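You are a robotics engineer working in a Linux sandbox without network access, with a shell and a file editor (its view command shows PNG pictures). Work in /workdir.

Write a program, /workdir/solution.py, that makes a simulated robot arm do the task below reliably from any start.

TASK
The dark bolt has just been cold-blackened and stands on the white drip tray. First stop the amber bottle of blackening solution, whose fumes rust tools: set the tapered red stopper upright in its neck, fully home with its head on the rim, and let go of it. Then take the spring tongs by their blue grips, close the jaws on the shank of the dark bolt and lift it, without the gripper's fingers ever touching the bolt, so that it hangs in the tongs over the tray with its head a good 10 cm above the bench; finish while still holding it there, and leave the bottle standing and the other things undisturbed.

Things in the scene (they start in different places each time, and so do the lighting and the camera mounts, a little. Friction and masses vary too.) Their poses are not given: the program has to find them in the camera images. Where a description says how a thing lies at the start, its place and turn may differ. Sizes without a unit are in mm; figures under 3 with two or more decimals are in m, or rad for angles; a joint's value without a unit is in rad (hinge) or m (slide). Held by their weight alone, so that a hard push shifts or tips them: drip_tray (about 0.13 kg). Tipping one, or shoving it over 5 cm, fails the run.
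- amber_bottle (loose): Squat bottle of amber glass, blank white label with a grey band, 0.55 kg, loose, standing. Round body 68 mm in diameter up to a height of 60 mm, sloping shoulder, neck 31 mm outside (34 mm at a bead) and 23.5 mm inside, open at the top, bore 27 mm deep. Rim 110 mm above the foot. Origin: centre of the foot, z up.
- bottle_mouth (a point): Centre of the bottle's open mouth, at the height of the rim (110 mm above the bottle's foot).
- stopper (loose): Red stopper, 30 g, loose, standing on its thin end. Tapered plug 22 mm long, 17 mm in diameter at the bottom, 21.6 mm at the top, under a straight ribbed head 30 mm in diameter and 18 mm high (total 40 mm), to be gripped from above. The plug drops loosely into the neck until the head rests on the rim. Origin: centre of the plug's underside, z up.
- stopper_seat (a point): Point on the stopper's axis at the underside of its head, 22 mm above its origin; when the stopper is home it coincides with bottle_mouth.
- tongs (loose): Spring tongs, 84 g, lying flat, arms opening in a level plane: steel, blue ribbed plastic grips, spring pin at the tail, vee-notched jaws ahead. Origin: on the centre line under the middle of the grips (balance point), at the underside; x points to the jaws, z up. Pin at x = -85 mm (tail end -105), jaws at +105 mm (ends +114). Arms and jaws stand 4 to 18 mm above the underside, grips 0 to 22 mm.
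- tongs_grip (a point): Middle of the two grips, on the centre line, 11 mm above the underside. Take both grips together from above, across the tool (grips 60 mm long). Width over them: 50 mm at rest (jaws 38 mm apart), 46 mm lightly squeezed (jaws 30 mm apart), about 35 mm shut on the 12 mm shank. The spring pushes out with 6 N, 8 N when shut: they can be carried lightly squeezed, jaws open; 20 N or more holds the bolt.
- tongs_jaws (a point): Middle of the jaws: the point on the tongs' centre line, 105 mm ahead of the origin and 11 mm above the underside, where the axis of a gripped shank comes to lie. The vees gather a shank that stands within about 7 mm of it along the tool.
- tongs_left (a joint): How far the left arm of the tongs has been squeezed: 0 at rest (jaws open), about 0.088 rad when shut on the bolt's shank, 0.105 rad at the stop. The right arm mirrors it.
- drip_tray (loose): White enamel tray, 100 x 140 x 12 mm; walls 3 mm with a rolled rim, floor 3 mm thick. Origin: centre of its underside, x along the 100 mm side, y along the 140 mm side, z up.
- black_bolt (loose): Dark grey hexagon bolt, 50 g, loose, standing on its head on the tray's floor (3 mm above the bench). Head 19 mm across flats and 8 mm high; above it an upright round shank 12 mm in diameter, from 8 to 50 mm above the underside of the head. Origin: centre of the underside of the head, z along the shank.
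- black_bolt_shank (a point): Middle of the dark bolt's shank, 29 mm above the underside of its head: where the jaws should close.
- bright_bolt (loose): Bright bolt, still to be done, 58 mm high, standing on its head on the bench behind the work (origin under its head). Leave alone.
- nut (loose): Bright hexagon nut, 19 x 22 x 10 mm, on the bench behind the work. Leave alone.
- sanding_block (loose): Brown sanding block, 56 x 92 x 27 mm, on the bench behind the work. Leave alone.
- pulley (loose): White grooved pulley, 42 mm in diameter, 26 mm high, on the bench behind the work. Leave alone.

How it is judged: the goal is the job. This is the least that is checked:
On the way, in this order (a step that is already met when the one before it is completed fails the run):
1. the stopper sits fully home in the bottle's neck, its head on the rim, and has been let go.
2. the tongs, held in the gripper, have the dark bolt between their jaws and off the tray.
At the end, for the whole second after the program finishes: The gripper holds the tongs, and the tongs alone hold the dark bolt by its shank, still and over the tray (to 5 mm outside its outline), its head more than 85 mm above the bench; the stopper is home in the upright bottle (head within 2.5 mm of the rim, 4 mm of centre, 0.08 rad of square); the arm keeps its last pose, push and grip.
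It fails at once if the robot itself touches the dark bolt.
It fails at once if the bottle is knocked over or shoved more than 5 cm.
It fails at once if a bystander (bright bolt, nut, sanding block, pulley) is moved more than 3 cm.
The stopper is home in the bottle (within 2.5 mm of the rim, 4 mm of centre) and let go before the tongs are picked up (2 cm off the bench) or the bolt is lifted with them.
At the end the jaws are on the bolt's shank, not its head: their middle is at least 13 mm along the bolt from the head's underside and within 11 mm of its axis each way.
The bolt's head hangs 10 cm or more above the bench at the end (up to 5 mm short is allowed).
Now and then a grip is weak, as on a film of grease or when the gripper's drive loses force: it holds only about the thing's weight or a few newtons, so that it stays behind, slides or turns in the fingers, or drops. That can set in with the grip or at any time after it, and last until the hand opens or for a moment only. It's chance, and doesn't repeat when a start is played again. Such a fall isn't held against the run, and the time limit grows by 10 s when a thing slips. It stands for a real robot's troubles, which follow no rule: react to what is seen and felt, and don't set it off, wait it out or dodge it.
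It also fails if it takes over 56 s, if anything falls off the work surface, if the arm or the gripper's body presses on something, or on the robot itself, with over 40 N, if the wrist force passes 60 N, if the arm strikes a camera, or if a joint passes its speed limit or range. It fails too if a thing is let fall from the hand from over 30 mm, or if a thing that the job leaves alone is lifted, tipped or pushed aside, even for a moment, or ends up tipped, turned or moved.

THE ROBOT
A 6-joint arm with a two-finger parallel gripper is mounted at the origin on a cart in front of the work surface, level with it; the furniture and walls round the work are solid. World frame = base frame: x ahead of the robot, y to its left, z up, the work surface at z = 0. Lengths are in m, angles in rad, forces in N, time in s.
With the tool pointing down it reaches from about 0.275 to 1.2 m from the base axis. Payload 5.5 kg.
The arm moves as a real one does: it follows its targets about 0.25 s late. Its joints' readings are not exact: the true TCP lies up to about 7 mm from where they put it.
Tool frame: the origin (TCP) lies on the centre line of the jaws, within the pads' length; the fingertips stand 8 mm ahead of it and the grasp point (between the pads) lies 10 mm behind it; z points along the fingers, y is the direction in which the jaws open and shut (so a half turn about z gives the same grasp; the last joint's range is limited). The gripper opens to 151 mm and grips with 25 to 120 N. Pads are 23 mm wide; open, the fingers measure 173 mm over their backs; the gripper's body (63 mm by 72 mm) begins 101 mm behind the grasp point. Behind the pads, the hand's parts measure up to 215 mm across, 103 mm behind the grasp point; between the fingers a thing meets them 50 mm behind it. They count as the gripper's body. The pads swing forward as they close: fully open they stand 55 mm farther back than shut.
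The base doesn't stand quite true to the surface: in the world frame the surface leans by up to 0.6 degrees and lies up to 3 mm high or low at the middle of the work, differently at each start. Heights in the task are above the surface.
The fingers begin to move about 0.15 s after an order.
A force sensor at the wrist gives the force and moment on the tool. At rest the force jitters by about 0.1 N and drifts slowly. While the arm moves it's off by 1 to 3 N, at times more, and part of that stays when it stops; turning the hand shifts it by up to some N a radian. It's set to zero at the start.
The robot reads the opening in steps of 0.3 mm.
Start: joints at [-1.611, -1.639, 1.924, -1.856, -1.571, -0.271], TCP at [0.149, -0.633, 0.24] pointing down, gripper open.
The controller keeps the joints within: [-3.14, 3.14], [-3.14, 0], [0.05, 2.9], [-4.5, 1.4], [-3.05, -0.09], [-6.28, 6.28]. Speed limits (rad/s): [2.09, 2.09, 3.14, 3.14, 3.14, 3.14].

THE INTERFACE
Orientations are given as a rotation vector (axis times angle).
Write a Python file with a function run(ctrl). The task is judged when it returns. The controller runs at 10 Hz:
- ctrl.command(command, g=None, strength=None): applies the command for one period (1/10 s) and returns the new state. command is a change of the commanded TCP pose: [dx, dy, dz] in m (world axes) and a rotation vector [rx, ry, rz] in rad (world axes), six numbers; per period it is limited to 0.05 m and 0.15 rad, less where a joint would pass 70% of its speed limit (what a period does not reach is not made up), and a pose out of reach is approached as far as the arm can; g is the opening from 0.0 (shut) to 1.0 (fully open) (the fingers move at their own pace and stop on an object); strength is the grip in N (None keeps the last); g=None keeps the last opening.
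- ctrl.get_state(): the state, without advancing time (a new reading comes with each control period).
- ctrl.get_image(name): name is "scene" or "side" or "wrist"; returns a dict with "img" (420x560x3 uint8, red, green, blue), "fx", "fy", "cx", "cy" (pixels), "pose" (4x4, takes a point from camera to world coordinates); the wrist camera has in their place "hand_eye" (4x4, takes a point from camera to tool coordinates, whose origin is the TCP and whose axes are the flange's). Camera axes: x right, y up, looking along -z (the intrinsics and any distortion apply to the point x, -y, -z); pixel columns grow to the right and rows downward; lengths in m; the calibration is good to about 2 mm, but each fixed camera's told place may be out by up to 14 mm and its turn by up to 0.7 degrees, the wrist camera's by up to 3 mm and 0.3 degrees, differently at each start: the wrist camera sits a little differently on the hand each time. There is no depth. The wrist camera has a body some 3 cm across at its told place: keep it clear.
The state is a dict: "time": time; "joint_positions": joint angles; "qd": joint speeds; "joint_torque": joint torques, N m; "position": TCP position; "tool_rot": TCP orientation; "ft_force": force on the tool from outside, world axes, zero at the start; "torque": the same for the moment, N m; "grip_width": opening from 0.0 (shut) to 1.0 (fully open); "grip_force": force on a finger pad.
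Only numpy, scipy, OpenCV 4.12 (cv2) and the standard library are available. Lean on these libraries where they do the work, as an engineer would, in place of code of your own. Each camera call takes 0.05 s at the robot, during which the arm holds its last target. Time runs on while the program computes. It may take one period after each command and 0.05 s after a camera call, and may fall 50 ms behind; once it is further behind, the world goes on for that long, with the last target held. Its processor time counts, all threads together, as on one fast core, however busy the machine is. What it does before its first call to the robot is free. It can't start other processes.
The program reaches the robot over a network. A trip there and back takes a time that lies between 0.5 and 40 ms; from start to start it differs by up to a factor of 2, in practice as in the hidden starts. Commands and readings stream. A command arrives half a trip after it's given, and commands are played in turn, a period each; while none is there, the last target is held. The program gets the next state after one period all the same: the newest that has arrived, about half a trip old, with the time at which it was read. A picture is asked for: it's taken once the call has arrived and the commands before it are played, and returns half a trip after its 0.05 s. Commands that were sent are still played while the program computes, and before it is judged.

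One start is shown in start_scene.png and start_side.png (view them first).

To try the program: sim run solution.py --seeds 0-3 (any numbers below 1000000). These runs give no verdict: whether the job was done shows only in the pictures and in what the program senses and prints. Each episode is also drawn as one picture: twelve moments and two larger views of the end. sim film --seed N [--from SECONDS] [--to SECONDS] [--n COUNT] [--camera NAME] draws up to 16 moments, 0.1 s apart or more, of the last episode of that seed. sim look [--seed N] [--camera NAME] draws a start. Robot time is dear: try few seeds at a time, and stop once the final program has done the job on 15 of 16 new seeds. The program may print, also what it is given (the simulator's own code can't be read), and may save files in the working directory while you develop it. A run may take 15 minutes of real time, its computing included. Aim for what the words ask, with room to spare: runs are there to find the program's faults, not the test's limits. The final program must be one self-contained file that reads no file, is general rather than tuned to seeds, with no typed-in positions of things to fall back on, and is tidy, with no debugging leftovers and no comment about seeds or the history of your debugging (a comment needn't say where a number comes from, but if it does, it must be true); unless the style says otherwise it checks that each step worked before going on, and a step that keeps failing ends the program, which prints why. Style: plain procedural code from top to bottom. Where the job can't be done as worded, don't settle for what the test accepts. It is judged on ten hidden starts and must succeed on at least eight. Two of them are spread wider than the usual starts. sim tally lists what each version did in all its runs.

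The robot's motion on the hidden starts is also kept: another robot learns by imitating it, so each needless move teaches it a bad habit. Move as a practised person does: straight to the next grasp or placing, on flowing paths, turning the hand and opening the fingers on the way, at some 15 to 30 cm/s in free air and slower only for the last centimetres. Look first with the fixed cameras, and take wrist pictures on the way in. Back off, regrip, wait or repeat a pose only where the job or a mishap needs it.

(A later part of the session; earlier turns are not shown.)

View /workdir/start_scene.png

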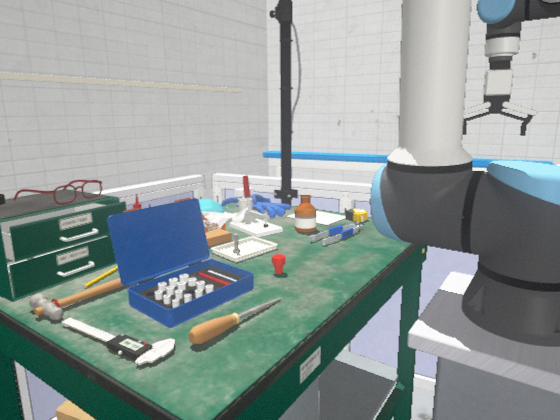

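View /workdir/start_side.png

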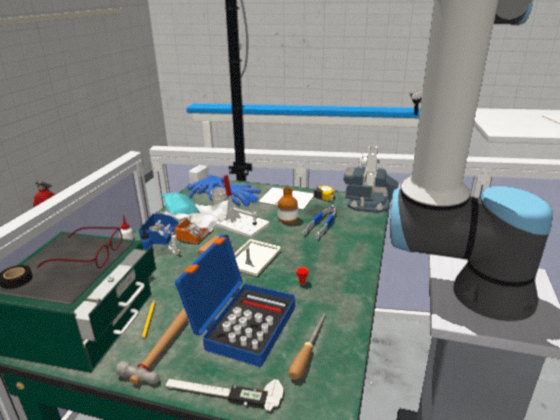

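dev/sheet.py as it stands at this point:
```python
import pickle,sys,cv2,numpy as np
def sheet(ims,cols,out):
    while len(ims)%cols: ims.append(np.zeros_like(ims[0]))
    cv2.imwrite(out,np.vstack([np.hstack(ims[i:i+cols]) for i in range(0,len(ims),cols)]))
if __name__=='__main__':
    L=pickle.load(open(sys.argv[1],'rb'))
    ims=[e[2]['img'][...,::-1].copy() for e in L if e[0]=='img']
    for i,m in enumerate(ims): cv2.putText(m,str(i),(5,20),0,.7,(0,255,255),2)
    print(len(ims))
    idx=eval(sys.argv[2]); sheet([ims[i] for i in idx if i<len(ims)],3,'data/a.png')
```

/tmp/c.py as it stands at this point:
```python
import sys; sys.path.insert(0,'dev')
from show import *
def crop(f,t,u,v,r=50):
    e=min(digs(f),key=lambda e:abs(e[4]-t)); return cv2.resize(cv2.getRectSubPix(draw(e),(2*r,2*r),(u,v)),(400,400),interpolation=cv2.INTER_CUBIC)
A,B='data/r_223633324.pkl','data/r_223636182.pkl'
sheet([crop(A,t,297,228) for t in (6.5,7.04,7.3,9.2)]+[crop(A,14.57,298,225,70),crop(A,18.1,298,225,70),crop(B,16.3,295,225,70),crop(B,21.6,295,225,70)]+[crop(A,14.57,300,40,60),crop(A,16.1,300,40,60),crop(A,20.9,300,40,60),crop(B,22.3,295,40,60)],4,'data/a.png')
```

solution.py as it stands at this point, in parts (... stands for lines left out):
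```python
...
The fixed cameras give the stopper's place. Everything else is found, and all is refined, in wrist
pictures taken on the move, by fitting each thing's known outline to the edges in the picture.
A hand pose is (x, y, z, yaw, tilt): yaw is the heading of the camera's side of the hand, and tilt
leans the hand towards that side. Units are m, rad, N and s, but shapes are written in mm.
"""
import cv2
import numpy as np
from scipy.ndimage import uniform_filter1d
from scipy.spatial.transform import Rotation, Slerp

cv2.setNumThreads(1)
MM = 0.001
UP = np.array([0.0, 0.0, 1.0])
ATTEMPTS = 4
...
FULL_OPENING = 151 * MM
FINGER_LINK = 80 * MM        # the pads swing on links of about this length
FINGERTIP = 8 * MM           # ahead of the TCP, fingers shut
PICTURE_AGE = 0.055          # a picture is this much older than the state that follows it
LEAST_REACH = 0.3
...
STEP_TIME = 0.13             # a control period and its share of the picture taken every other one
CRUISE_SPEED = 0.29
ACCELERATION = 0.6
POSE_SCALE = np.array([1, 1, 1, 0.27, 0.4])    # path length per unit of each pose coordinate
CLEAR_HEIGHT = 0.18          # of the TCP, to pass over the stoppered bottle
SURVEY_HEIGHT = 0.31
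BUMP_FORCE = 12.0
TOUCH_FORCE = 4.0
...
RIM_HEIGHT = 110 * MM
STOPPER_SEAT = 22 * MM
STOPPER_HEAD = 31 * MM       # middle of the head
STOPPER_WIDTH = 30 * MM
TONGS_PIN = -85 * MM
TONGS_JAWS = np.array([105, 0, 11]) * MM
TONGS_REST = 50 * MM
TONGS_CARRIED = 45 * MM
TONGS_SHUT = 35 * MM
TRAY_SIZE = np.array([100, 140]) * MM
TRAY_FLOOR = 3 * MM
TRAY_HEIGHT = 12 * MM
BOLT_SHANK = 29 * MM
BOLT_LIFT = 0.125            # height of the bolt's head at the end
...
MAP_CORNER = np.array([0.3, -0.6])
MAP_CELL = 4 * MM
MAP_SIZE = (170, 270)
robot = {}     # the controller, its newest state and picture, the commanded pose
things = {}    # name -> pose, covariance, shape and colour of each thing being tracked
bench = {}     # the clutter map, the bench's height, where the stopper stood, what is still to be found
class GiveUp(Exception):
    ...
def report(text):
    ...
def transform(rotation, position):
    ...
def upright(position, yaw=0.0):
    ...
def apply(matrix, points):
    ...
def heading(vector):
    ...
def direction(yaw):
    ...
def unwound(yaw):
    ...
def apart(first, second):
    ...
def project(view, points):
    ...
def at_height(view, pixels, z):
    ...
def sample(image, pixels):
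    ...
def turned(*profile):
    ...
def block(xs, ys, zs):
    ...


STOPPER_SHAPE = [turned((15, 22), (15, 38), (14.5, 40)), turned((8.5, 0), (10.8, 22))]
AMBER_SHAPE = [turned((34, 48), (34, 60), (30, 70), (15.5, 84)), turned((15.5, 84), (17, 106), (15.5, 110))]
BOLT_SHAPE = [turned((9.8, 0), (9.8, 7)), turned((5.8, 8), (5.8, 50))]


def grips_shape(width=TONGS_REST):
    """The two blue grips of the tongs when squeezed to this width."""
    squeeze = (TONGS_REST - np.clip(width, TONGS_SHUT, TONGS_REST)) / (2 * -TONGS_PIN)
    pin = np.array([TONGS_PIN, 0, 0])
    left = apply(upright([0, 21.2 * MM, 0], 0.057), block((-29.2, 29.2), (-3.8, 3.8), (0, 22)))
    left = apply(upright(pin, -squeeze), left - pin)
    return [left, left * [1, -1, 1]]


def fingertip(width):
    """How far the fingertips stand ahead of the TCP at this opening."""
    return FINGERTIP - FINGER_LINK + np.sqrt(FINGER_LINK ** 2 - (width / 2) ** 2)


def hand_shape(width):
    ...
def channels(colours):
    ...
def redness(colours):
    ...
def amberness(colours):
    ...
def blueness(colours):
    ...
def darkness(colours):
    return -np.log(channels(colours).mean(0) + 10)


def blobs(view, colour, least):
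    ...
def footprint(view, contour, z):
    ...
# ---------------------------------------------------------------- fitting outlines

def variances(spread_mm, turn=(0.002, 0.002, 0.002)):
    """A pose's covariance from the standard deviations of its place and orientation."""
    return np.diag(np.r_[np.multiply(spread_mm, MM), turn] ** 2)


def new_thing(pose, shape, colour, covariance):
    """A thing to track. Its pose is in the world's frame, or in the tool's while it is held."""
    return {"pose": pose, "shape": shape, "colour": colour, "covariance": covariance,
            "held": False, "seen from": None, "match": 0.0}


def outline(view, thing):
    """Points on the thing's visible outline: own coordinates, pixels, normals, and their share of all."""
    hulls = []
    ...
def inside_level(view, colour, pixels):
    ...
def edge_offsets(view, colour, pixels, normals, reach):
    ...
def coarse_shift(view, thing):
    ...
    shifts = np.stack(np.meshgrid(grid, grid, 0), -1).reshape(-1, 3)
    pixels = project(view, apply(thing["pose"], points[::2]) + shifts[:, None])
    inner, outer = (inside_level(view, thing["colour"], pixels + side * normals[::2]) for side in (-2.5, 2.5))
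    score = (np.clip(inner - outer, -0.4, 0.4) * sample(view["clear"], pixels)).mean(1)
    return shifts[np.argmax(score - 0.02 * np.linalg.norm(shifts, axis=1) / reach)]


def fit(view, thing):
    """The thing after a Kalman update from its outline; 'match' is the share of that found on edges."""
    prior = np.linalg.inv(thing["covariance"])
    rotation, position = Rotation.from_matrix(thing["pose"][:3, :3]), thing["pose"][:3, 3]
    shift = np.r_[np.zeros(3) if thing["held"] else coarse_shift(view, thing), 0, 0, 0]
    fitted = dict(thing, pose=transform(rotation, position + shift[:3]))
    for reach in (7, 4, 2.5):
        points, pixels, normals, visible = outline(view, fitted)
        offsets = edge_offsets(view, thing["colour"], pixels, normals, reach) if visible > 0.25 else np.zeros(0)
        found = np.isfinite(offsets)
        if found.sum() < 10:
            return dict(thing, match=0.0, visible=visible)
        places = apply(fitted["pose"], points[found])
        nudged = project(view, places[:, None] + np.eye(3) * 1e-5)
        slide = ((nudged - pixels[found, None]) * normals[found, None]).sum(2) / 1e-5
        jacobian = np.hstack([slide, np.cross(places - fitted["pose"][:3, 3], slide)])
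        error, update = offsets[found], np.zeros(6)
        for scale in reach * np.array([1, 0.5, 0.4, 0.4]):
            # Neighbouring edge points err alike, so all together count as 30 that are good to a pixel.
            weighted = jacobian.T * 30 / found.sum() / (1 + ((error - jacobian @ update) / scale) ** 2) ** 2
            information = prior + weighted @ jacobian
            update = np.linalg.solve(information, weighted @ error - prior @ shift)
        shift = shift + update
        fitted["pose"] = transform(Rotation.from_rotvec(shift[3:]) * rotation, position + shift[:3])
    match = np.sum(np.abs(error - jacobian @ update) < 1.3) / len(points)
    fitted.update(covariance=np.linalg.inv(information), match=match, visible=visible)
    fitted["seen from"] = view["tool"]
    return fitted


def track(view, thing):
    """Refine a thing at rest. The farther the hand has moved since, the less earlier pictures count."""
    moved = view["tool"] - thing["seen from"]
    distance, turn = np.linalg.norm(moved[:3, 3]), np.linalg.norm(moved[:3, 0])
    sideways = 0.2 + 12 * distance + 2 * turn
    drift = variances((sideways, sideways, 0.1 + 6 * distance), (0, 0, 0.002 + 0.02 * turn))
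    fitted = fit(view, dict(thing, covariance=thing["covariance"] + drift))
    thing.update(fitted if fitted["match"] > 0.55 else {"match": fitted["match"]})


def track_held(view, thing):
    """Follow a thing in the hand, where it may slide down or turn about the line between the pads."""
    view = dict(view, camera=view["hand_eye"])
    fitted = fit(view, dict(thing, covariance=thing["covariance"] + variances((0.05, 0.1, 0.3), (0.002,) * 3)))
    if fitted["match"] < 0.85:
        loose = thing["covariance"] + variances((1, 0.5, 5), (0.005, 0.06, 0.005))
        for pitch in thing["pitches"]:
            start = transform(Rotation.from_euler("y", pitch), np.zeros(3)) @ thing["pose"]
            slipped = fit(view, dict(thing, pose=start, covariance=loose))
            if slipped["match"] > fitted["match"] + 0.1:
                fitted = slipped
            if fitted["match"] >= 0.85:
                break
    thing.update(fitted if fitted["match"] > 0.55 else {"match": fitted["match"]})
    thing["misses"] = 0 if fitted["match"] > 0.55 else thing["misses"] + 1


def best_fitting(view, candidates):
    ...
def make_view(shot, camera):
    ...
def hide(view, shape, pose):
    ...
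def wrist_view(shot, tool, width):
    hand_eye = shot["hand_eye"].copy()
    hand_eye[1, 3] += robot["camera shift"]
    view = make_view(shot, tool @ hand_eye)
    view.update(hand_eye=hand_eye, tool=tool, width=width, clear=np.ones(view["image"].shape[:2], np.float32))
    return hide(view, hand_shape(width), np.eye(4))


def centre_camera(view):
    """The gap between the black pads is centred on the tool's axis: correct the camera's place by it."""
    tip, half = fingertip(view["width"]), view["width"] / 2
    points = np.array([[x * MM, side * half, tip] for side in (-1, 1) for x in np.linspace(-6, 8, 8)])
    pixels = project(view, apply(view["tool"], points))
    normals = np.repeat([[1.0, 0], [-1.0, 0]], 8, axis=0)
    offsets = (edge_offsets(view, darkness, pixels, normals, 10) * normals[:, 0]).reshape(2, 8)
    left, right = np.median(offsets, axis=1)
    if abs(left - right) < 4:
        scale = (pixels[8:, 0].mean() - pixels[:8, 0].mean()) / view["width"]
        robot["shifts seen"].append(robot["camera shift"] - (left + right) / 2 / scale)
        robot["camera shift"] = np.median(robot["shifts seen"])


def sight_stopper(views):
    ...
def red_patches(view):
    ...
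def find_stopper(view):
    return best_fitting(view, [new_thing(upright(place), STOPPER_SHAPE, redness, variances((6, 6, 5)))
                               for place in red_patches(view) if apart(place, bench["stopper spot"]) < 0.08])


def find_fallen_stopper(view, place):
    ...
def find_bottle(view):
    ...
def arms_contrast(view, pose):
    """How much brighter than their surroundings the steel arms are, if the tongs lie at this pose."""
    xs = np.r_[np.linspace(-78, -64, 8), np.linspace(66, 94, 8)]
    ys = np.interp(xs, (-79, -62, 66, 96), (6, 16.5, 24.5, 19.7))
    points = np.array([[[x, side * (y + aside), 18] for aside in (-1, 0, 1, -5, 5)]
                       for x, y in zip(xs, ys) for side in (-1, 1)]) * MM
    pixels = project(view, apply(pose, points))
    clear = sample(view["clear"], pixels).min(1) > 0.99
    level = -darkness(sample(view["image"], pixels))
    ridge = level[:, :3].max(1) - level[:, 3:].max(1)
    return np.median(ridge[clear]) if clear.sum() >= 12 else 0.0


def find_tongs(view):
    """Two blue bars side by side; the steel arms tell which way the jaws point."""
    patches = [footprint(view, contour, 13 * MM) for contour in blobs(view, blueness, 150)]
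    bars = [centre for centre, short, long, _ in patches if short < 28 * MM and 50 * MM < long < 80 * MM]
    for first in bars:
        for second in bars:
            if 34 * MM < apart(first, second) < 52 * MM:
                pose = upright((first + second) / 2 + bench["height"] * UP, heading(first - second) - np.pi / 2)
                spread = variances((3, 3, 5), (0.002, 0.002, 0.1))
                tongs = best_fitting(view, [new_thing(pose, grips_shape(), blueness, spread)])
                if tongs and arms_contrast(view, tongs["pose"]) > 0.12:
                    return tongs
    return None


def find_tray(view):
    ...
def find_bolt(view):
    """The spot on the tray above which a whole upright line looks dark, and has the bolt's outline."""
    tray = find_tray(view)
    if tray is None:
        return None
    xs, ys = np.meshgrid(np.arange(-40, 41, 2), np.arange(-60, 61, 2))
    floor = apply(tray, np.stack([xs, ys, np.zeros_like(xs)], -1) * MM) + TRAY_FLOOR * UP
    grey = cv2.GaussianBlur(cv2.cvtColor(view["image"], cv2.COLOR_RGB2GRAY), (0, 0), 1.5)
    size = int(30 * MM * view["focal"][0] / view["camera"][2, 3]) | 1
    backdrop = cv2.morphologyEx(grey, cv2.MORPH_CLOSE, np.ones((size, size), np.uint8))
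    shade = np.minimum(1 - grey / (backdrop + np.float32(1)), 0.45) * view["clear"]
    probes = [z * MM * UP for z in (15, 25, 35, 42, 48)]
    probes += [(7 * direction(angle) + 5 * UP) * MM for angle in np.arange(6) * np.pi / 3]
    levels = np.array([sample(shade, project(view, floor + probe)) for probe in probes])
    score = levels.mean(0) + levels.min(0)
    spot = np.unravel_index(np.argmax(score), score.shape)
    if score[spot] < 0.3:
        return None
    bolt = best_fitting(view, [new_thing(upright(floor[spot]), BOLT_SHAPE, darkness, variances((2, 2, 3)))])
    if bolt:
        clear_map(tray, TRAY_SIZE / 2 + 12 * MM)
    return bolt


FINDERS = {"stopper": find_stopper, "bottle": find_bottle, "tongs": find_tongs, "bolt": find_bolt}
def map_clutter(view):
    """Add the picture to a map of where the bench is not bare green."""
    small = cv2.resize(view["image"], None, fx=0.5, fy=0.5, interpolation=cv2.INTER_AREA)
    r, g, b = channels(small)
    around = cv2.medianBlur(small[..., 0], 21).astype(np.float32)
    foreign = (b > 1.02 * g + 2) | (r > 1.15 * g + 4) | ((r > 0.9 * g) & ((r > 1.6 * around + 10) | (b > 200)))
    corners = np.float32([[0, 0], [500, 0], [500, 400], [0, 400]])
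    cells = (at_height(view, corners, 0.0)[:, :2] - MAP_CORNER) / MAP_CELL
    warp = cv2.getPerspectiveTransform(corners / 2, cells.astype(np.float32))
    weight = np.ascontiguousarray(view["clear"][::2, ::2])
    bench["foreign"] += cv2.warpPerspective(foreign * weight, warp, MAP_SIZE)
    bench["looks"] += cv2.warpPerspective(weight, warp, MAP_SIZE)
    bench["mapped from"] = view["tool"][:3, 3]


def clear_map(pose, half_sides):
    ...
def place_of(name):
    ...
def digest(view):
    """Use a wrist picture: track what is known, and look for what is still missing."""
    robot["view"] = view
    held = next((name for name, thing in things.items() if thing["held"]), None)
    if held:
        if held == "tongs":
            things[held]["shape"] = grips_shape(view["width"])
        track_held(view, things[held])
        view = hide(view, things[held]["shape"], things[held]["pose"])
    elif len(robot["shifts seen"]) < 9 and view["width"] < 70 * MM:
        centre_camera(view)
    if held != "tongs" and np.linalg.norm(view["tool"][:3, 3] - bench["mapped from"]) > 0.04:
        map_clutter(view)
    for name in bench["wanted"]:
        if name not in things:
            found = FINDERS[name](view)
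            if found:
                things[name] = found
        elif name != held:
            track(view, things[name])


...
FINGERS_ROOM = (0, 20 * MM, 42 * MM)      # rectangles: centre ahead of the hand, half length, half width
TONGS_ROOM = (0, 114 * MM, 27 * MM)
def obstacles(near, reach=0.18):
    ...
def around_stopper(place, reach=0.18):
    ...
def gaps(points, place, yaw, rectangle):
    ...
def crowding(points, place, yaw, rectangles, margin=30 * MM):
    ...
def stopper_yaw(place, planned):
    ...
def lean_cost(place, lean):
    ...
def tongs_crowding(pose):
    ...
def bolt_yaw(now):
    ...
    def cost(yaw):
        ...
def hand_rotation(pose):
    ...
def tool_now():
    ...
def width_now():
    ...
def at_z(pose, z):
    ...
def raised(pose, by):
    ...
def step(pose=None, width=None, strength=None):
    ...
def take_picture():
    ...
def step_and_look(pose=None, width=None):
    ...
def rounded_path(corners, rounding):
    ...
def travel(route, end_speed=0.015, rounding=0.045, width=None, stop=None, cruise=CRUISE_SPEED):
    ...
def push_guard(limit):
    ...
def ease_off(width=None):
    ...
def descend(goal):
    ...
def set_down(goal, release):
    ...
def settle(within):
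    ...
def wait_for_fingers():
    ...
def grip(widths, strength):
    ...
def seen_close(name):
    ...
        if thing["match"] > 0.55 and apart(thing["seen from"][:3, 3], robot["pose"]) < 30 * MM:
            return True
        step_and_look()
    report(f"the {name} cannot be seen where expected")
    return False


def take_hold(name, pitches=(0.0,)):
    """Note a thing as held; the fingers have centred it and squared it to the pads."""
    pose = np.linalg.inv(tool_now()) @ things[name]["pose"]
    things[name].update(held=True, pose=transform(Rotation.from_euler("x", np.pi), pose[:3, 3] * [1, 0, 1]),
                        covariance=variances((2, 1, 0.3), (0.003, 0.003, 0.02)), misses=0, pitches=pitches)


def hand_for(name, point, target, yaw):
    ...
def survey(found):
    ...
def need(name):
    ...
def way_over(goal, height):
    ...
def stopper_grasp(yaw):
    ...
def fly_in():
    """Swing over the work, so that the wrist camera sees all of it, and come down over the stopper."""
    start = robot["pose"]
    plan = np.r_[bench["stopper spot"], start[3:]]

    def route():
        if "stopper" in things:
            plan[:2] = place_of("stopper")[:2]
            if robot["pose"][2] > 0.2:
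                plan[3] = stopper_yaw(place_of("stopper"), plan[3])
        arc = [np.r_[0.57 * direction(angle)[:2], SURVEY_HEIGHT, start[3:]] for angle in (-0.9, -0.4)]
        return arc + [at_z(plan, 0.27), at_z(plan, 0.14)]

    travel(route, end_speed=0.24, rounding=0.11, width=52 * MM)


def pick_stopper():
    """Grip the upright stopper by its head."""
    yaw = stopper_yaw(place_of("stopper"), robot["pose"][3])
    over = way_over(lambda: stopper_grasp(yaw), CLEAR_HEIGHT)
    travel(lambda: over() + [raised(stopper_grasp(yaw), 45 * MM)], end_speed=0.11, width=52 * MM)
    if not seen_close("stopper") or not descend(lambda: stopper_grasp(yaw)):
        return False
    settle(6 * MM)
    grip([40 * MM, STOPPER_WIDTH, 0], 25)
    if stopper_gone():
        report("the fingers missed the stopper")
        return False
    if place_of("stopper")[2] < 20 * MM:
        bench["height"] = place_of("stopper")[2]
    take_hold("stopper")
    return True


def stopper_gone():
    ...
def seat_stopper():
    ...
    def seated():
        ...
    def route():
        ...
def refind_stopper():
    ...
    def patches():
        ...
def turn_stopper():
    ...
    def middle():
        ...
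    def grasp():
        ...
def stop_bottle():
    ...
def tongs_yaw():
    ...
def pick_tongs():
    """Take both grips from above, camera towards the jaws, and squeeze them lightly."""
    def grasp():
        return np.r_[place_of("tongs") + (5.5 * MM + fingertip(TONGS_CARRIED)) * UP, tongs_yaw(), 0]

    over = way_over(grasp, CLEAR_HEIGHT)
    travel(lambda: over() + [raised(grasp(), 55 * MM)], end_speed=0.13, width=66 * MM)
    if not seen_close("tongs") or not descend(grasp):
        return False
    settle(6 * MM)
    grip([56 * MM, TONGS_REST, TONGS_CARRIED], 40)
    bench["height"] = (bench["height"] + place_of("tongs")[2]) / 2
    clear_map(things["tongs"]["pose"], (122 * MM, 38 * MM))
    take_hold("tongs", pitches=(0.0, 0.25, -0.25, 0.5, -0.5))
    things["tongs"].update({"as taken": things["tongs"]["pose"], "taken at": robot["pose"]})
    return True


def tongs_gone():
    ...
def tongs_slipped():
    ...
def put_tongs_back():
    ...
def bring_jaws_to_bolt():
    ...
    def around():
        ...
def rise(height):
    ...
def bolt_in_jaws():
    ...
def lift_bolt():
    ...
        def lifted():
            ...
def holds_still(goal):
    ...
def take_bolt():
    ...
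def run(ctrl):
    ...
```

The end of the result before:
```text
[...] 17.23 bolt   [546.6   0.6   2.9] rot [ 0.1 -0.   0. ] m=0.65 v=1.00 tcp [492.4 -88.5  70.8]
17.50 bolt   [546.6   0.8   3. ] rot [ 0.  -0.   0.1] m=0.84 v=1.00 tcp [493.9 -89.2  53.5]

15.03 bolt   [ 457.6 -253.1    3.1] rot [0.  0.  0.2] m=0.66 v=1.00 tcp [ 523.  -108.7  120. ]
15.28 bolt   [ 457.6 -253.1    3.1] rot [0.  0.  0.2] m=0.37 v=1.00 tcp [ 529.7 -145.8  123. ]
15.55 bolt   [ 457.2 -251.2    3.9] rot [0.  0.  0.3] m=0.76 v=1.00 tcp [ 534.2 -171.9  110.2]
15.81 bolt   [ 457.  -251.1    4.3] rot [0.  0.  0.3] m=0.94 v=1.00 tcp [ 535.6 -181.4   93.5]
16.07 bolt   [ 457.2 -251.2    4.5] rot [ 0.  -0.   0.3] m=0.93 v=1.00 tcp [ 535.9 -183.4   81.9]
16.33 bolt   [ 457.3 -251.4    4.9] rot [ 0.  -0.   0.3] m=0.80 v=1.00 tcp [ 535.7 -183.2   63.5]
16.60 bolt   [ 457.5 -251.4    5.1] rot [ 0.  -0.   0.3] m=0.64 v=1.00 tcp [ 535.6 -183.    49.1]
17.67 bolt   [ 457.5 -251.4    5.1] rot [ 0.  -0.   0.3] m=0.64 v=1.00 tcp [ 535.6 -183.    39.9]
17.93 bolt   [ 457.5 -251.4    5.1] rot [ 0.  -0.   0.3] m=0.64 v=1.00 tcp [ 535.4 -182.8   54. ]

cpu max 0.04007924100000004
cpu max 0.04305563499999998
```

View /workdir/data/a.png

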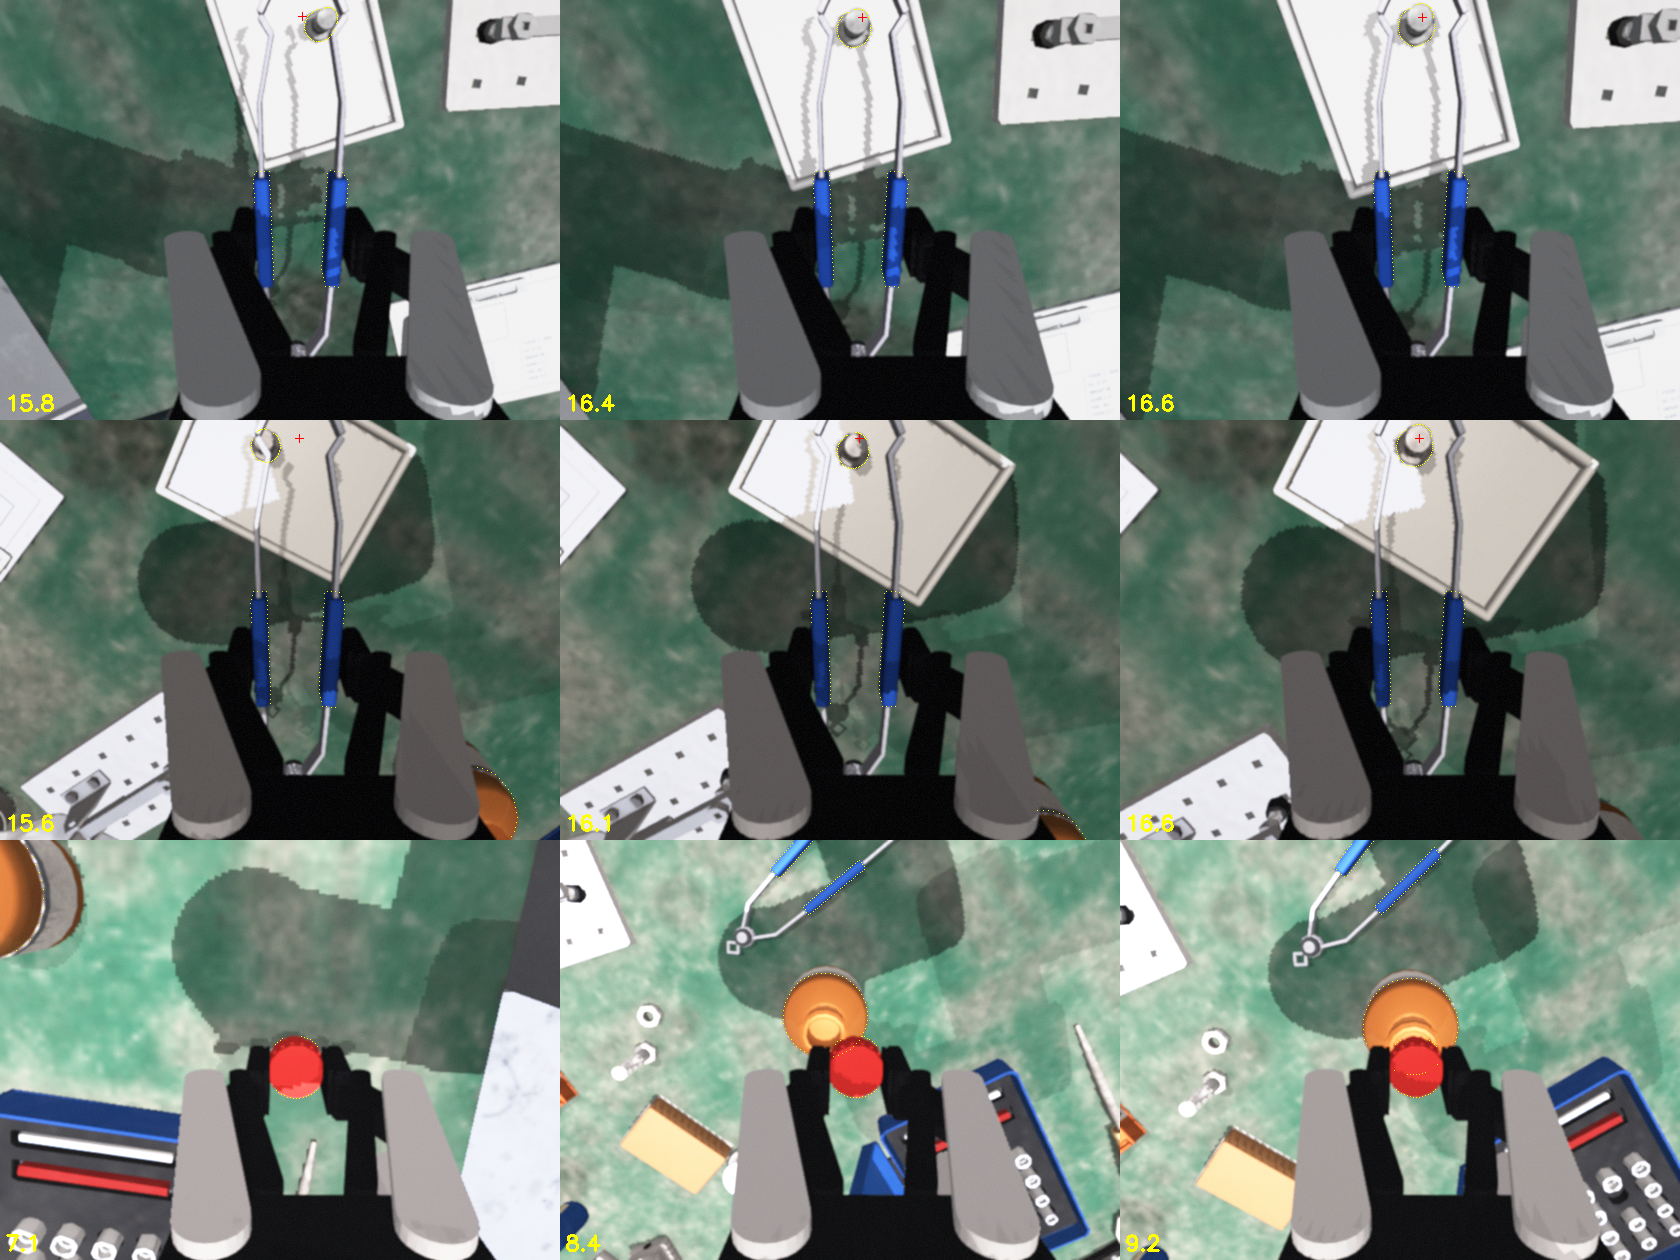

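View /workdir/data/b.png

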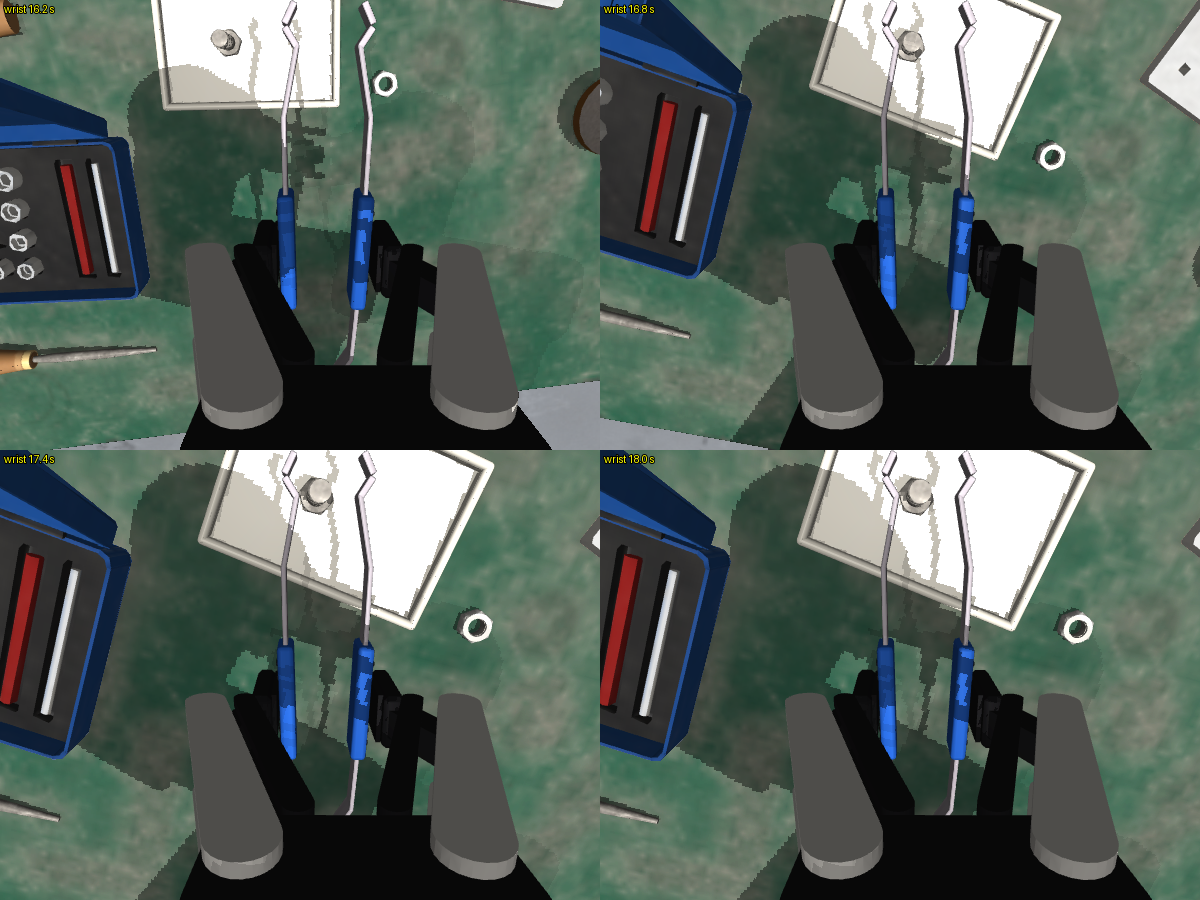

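```bash
cd /workdir; python3 - <<'E'
s=open('solution.py').read()
def rep(a,b):
    global s
    assert s.count(a)==1,(s.count(a),a); s=s.replace(a,b)
rep('return -np.log(channels(colours).mean(0) + 10)','return -2 * np.log(channels(colours).mean(0) + 10)')
rep('arms_contrast(view, tongs["pose"]) > 0.12','arms_contrast(view, tongs["pose"]) > 0.24')
a=s.index('def fit(view'); b=s.index('def track(view')
s=s[:a]+'''def fit(view, thing):
    """The thing after a Kalman update from its outline; 'match' is the share of that found on edges.

    Besides the pose, one more unknown lets the whole outline swell or shrink, as it does with the light.
    """
    prior = block_diag(np.linalg.inv(thing["covariance"]), 1 / 0.6 ** 2)
    rotation, position = Rotation.from_matrix(thing["pose"][:3, :3]), thing["pose"][:3, 3]
    shift = np.r_[np.zeros(3) if thing["held"] else coarse_shift(view, thing), np.zeros(4)]
    fitted = dict(thing, pose=transform(rotation, position + shift[:3]))
    for reach in (7, 4, 3):
        points, pixels, normals, visible = outline(view, fitted)
        offsets = edge_offsets(view, thing["colour"], pixels, normals, reach) if visible > 0.25 else np.zeros(0)
        found = np.isfinite(offsets)
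        if found.sum() < 10:
            return dict(thing, match=0.0, visible=visible)
        places = apply(fitted["pose"], points[found])
        nudged = project(view, places[:, None] + np.eye(3) * 1e-5)
        slide = ((nudged - pixels[found, None]) * normals[found, None]).sum(2) / 1e-5
        jacobian = np.c_[slide, np.cross(places - fitted["pose"][:3, 3], slide), np.ones(len(slide))]
        error, update = offsets[found] - shift[6], np.zeros(7)
        for scale in thing["tolerance"] * reach * np.array([0.8, 0.4, 0.3, 0.3]):
            # Neighbouring edge points err alike, so all together count as 30 that are good to a pixel.
            weighted = jacobian.T * 30 / found.sum() / (1 + ((error - jacobian @ update) / scale) ** 2) ** 2
            information = prior + weighted @ jacobian
            update = np.linalg.solve(information, weighted @ error - prior @ shift)
        shift = shift + update
        fitted["pose"] = transform(Rotation.from_rotvec(shift[3:6]) * rotation, position + shift[:3])
    match = np.sum(np.abs(error - jacobian @ update) < thing["tolerance"]) / len(points)
    fitted.update(covariance=np.linalg.inv(information)[:6, :6], match=match, visible=visible)
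    fitted["seen from"] = view["tool"]
    return fitted


'''+s[b:]
rep('from scipy.ndimage','from scipy.linalg import block_diag\nfrom scipy.ndimage')
rep('''def new_thing(pose, shape, colour, covariance):
    """A thing to track. Its pose is in the world's frame, or in the tool's while it is held."""
    return {"pose": pose, "shape": shape, "colour": colour, "covariance": covariance,
''','''def new_thing(pose, shape, colour, covariance, tolerance=1.3):
    """A thing to track. Its pose is in the world's frame, or in the tool's while it is held.

    The tolerance is how many pixels its true outline may stray from the shape's.
    """
    return {"pose": pose, "shape": shape, "colour": colour, "covariance": covariance, "tolerance": tolerance,
''')
rep('darkness, variances((2, 2, 3)))])','darkness, variances((2, 2, 3)), 2.0)])')
rep('''        loose = thing["covariance"] + variances((1, 0.5, 5), (0.005, 0.06, 0.005))
''','')
rep('covariance=loose))','covariance=thing["covariance"] + thing["slack"]))')
rep('def take_hold(name, pitches=(0.0,)):\n    """Note a thing as held; the fingers have centred it and squared it to the pads."""','''def take_hold(name, slack, pitches=(0.0,)):
    """Note a thing as held; the fingers have centred it and squared it to the pads.

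    Should it slip, it is looked for within this slack (a covariance) around each of these pitches.
    """''')
rep('misses=0, pitches=pitches)','misses=0,\n                        slack=slack, pitches=pitches)')
rep('take_hold("stopper")','take_hold("stopper", variances((0.3, 0.3, 5)))')
rep('take_hold("tongs", pitches=(0.0, 0.25, -0.25, 0.5, -0.5))','take_hold("tongs", variances((1, 0.5, 5), (0.005, 0.08, 0.005)), (0.0, 0.25, -0.25, 0.5, -0.5))')
rep('''        view = hide(view, things[held]["shape"], things[held]["pose"])''','''        view = hide(view, arms_shape(view["width"]) if held == "tongs" else STOPPER_SHAPE, things[held]["pose"])''')
a=s.index('def grips_shape'); b=s.index('def fingertip')
s=s[:a]+'''ARM_LINE = np.array([(-79, 6), (-62, 16.5), (66, 24.5), (96, 19.7), (104, 25.5), (114, 21.5)])    # left arm, at rest


def both_sides(left_pieces, width):
    """Pieces of the tongs' left arm and their mirror images, with the tongs squeezed to this width."""
    squeeze = (TONGS_REST - np.clip(width, TONGS_SHUT, TONGS_REST)) / (2 * -TONGS_PIN)
    pin = np.array([TONGS_PIN, 0, 0])
    pieces = [apply(upright(pin, -squeeze), piece - pin) for piece in left_pieces]
    return pieces + [piece * [1, -1, 1] for piece in pieces]


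def grips_shape(width=TONGS_REST):
    return both_sides([apply(upright([0, 21.2 * MM, 0], 0.057), block((-29.2, 29.2), (-3.8, 3.8), (0, 22)))], width)


def arms_shape(width):
    joints = [block((x,), (y - 1.5, y + 1.5), (4, 18)) for x, y in ARM_LINE]
    return both_sides([np.vstack(pair) for pair in zip(joints, joints[1:])], width)


'''+s[b:]
rep('np.interp(xs, (-79, -62, 66, 96), (6, 16.5, 24.5, 19.7))','np.interp(xs, *ARM_LINE.T)')
open('solution.py','w').write(s)
E
python3 - <<'E'
import pickle
u=pickle._Unpickler(open('/workdir/data/r_224493656.pkl','rb'))
try: u.load()
except Exception as e: print(type(e))
L=list(u.memo[0])+[e for e in u.metastack[1] if isinstance(e,tuple)] if len(u.metastack)>1 else u.memo[0]
print(len(L),[e[0] for e in L[-4:]]); import os
pickle.dump(L,open('/workdir/data/x5.pkl','wb')); os.remove('/workdir/data/r_224493656.pkl')
E
cat > dev/replay.py <<'E'
# replay recorded pictures through the current perception, with the recorded grasp moments
import sys,pickle; sys.path.insert(0,'dev'); sys.path.insert(0,'.')
import solution as S
from solution import *
from sheet import sheet
np.set_printoptions(precision=1,suppress=True,linewidth=200)
def replay(f,cb,tmax=19):
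    L=pickle.load(open(f,'rb')); things.clear()
    robot.update({"camera shift":0.,"shifts seen":[]})
    bench.update({"foreign": np.zeros(MAP_SIZE[::-1], np.float32), "looks": np.zeros(MAP_SIZE[::-1], np.float32),"mapped from": np.zeros(3), "height": 0.0, "wanted": list(FINDERS)})
    bench['stopper spot']=sight_stopper([make_view(e[2],e[2]['pose']) for e in L if e[0]=='img' and e[1]!='wrist'][:2])
    pg=1
    for i,e in enumerate(L):
        if e[0] in('cmd','state'): robot['state']=e[-1]
        if robot.get('state',{}).get('time',0)>tmax and i>5: break
        if e[0]=='cmd':
            st=e[-1]
            if 'stopper' in things and not things['stopper']['held'] and st['grip_force']>20: take_hold("stopper", variances((0.3, 0.3, 5)))
            elif 'stopper' in things and things['stopper']['held'] and st['grip_width']>.3: del things['stopper']; bench['wanted']=['tongs','bolt']
            elif 'stopper' not in bench['wanted'] and not things['tongs']['held'] and st['grip_force']>5 and st['grip_width']<.302: take_hold("tongs", variances((1, 0.5, 5), (0.005, 0.08, 0.005)), (0.0, 0.25, -0.25, 0.5, -0.5))
        if e[0]=='img' and e[1]=='wrist' and i+1<len(L):
            a,b=L[i-1][-1],L[i+1][-1]; fr=np.clip(1-PICTURE_AGE/(b['time']-a['time']),0,1)
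            v=wrist_view(e[2],transform(Slerp([0,1],Rotation.from_rotvec([a['tool_rot'],b['tool_rot']]))(fr),a['position']+fr*(b['position']-a['position'])),a['grip_width']*FULL_OPENING)
            digest(v); cb(v,b['time'])
if __name__=='__main__':
    ims=[]
    for f in sys.argv[1:]:
        print(f); seen={}; B=[];H=[];T=[]
        def cb(v,t):
            for n in things: seen.setdefault(n,round(t,1))
            if things.get('stopper',{}).get('held'): H.append(np.r_[place_of('stopper')[[0,2]]*1000,things['stopper']['match']*10])
            if things.get('tongs',{}).get('held'):
                T.append(np.r_[apply(things['tongs']['pose'],TONGS_JAWS)*1000,things['tongs']['match']*10])
                if 'bolt' in things and v['width']>.04 and apart(apply(v['tool'],TONGS_JAWS),place_of('bolt'))<.04:
                    im=v['image'][...,::-1].copy()
                    for p in outline(v,things['bolt'])[1]: cv2.circle(im,tuple(p.round().astype(int)),0,(0,0,255))
                    B.append((np.r_[place_of('bolt')*1000,things['bolt']['match']*10],cv2.resize(im[:80,250:350],(250,200),interpolation=cv2.INTER_CUBIC)))
        replay(f,cb); print(seen); print('stopper',H[0],H[len(H)//2],H[-1],min(h[2] for h in H)); print('tongs',T[0],T[len(T)//2],T[-1],min(h[3] for h in T)); print('bolt',*[b[0] for b in B[:7]])
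        ims+=[B[min(k,len(B)-1)][1] for k in range(6)]
    sheet(ims,6,'data/a.png')
E
python3 dev/replay.py data/x5.pkl data/r_*
```

View /workdir/data/a.png

```text
<class 'EOFError'>
400 ['img', 'state', 'cmd', 'cmd']
data/x5.pkl
{'tongs': 1.3, 'bottle': 1.6, 'bolt': 2.1, 'stopper': 2.9}
stopper [ 0.  32.3 10. ] [ 0.  32.3 10. ] [ 0.  32.4 10. ] 10.0
tongs [104.9   0.   -0.9   9.5] [104.7   0.3   0.9   9.6] [104.5   0.5   1.9   9.6] 9.220779220779221
bolt [669.3  49.8   2.9   8.1] [668.9  50.6   2.8  10. ] [669.   51.1   2.8  10. ] [669.   51.    2.9   9. ] [669.1  50.9   3.1   9.1] [669.1  50.9   3.2   9.1] [669.1  50.9   3.3   9.3]
data/r_223633324.pkl
{'bolt': 1.3, 'tongs': 1.9, 'bottle': 2.6, 'stopper': 2.9}
stopper [ 0.2 34.  10. ] [ 0.1 40.2 10. ] [-0.1 41.1 10. ] 10.0
tongs [103.5  -0.1   1.2   9.5] [103.2  -0.1   3.    9.6] [102.9  -0.1   3.7   9.7] 9.35064935064935
bolt [ 448.7 -240.5    7.5   10. ] [ 448.7 -240.2    7.4   10. ] [ 449.  -240.5    7.5   10. ] [ 448.9 -240.5    7.5   10. ] [ 448.6 -239.9    8.1    8.8] [ 449.  -240.5    8.1    9.8]
data/r_223636182.pkl
{'tongs': 1.1, 'bolt': 2.2, 'bottle': 2.7, 'stopper': 3.5}
stopper [ 1.  31.8 10. ] [ 1.  31.9 10. ] [ 0.9 31.7 10. ] 10.0
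tongs [105.6   0.   -0.2   9.6] [105.5   0.1   0.9   9.6] [105.4   0.1   1.5   9.6] 9.615384615384615
bolt [676.1  43.6   6.3  10. ] [676.7  44.3   6.1  10. ] [677.   44.8   6.   10. ] [677.2  44.9   6.   10. ]
data/r_224378565.pkl
{'tongs': 1.1, 'bolt': 1.3, 'stopper': 2.1, 'bottle': 2.7}
stopper [-0.7 33.7 10. ] [-0.6 34.1 10. ] [-0.6 34.1 10. ] 10.0
tongs [105.1  -0.7  -1.4   9.6] [104.7  -0.6   0.1   9.5] [104.5  -1.   -0.4   9.5] 9.066666666666666
bolt [ 589.7 -125.6    9.3   10. ] [ 589.5 -125.5    9.6    9.7] [ 589.6 -125.6    9.9    9.7] [ 589.7 -125.8   10.1    9.2]
data/r_224385045.pkl
{'tongs': 1.1, 'bottle': 1.6, 'bolt': 1.9, 'stopper': 3.2}
stopper [-0.2 32.9 10. ] [-0.2 32.8 10. ] [-0.2 32.9 10. ] 10.0
tongs [104.5  -0.4  -0.3   9.6] [104.3  -0.3   1.    9.7] [104.1  -0.5   1.2   9.6] 9.6
bolt [543.    1.8   5.    0. ] [546.3   0.6   5.2  10. ] [546.3   0.6   5.2  10. ] [546.4   0.6   5.2   9.8] [546.4   0.7   5.2  10. ]
data/r_224417084.pkl
{'bolt': 1.4, 'tongs': 1.6, 'stopper': 3.2, 'bottle': 3.5}
stopper [-0.8 36.2 10. ] [-0.8 36.3 10. ] [-0.9 36.8 10. ] 10.0
tongs [104.4  -0.4  -0.6   9.6] [104.1  -0.3   1.3   9.5] [103.9  -0.7   0.8   9.3] 9.342105263157896
bolt [ 457.1 -251.1    5.4   10. ] [ 457.2 -251.1    5.5   10. ] [ 457.3 -251.3    5.6   10. ] [ 457.2 -251.5    5.8    9.8] [ 457.3 -251.5    6.2   10. ]
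```

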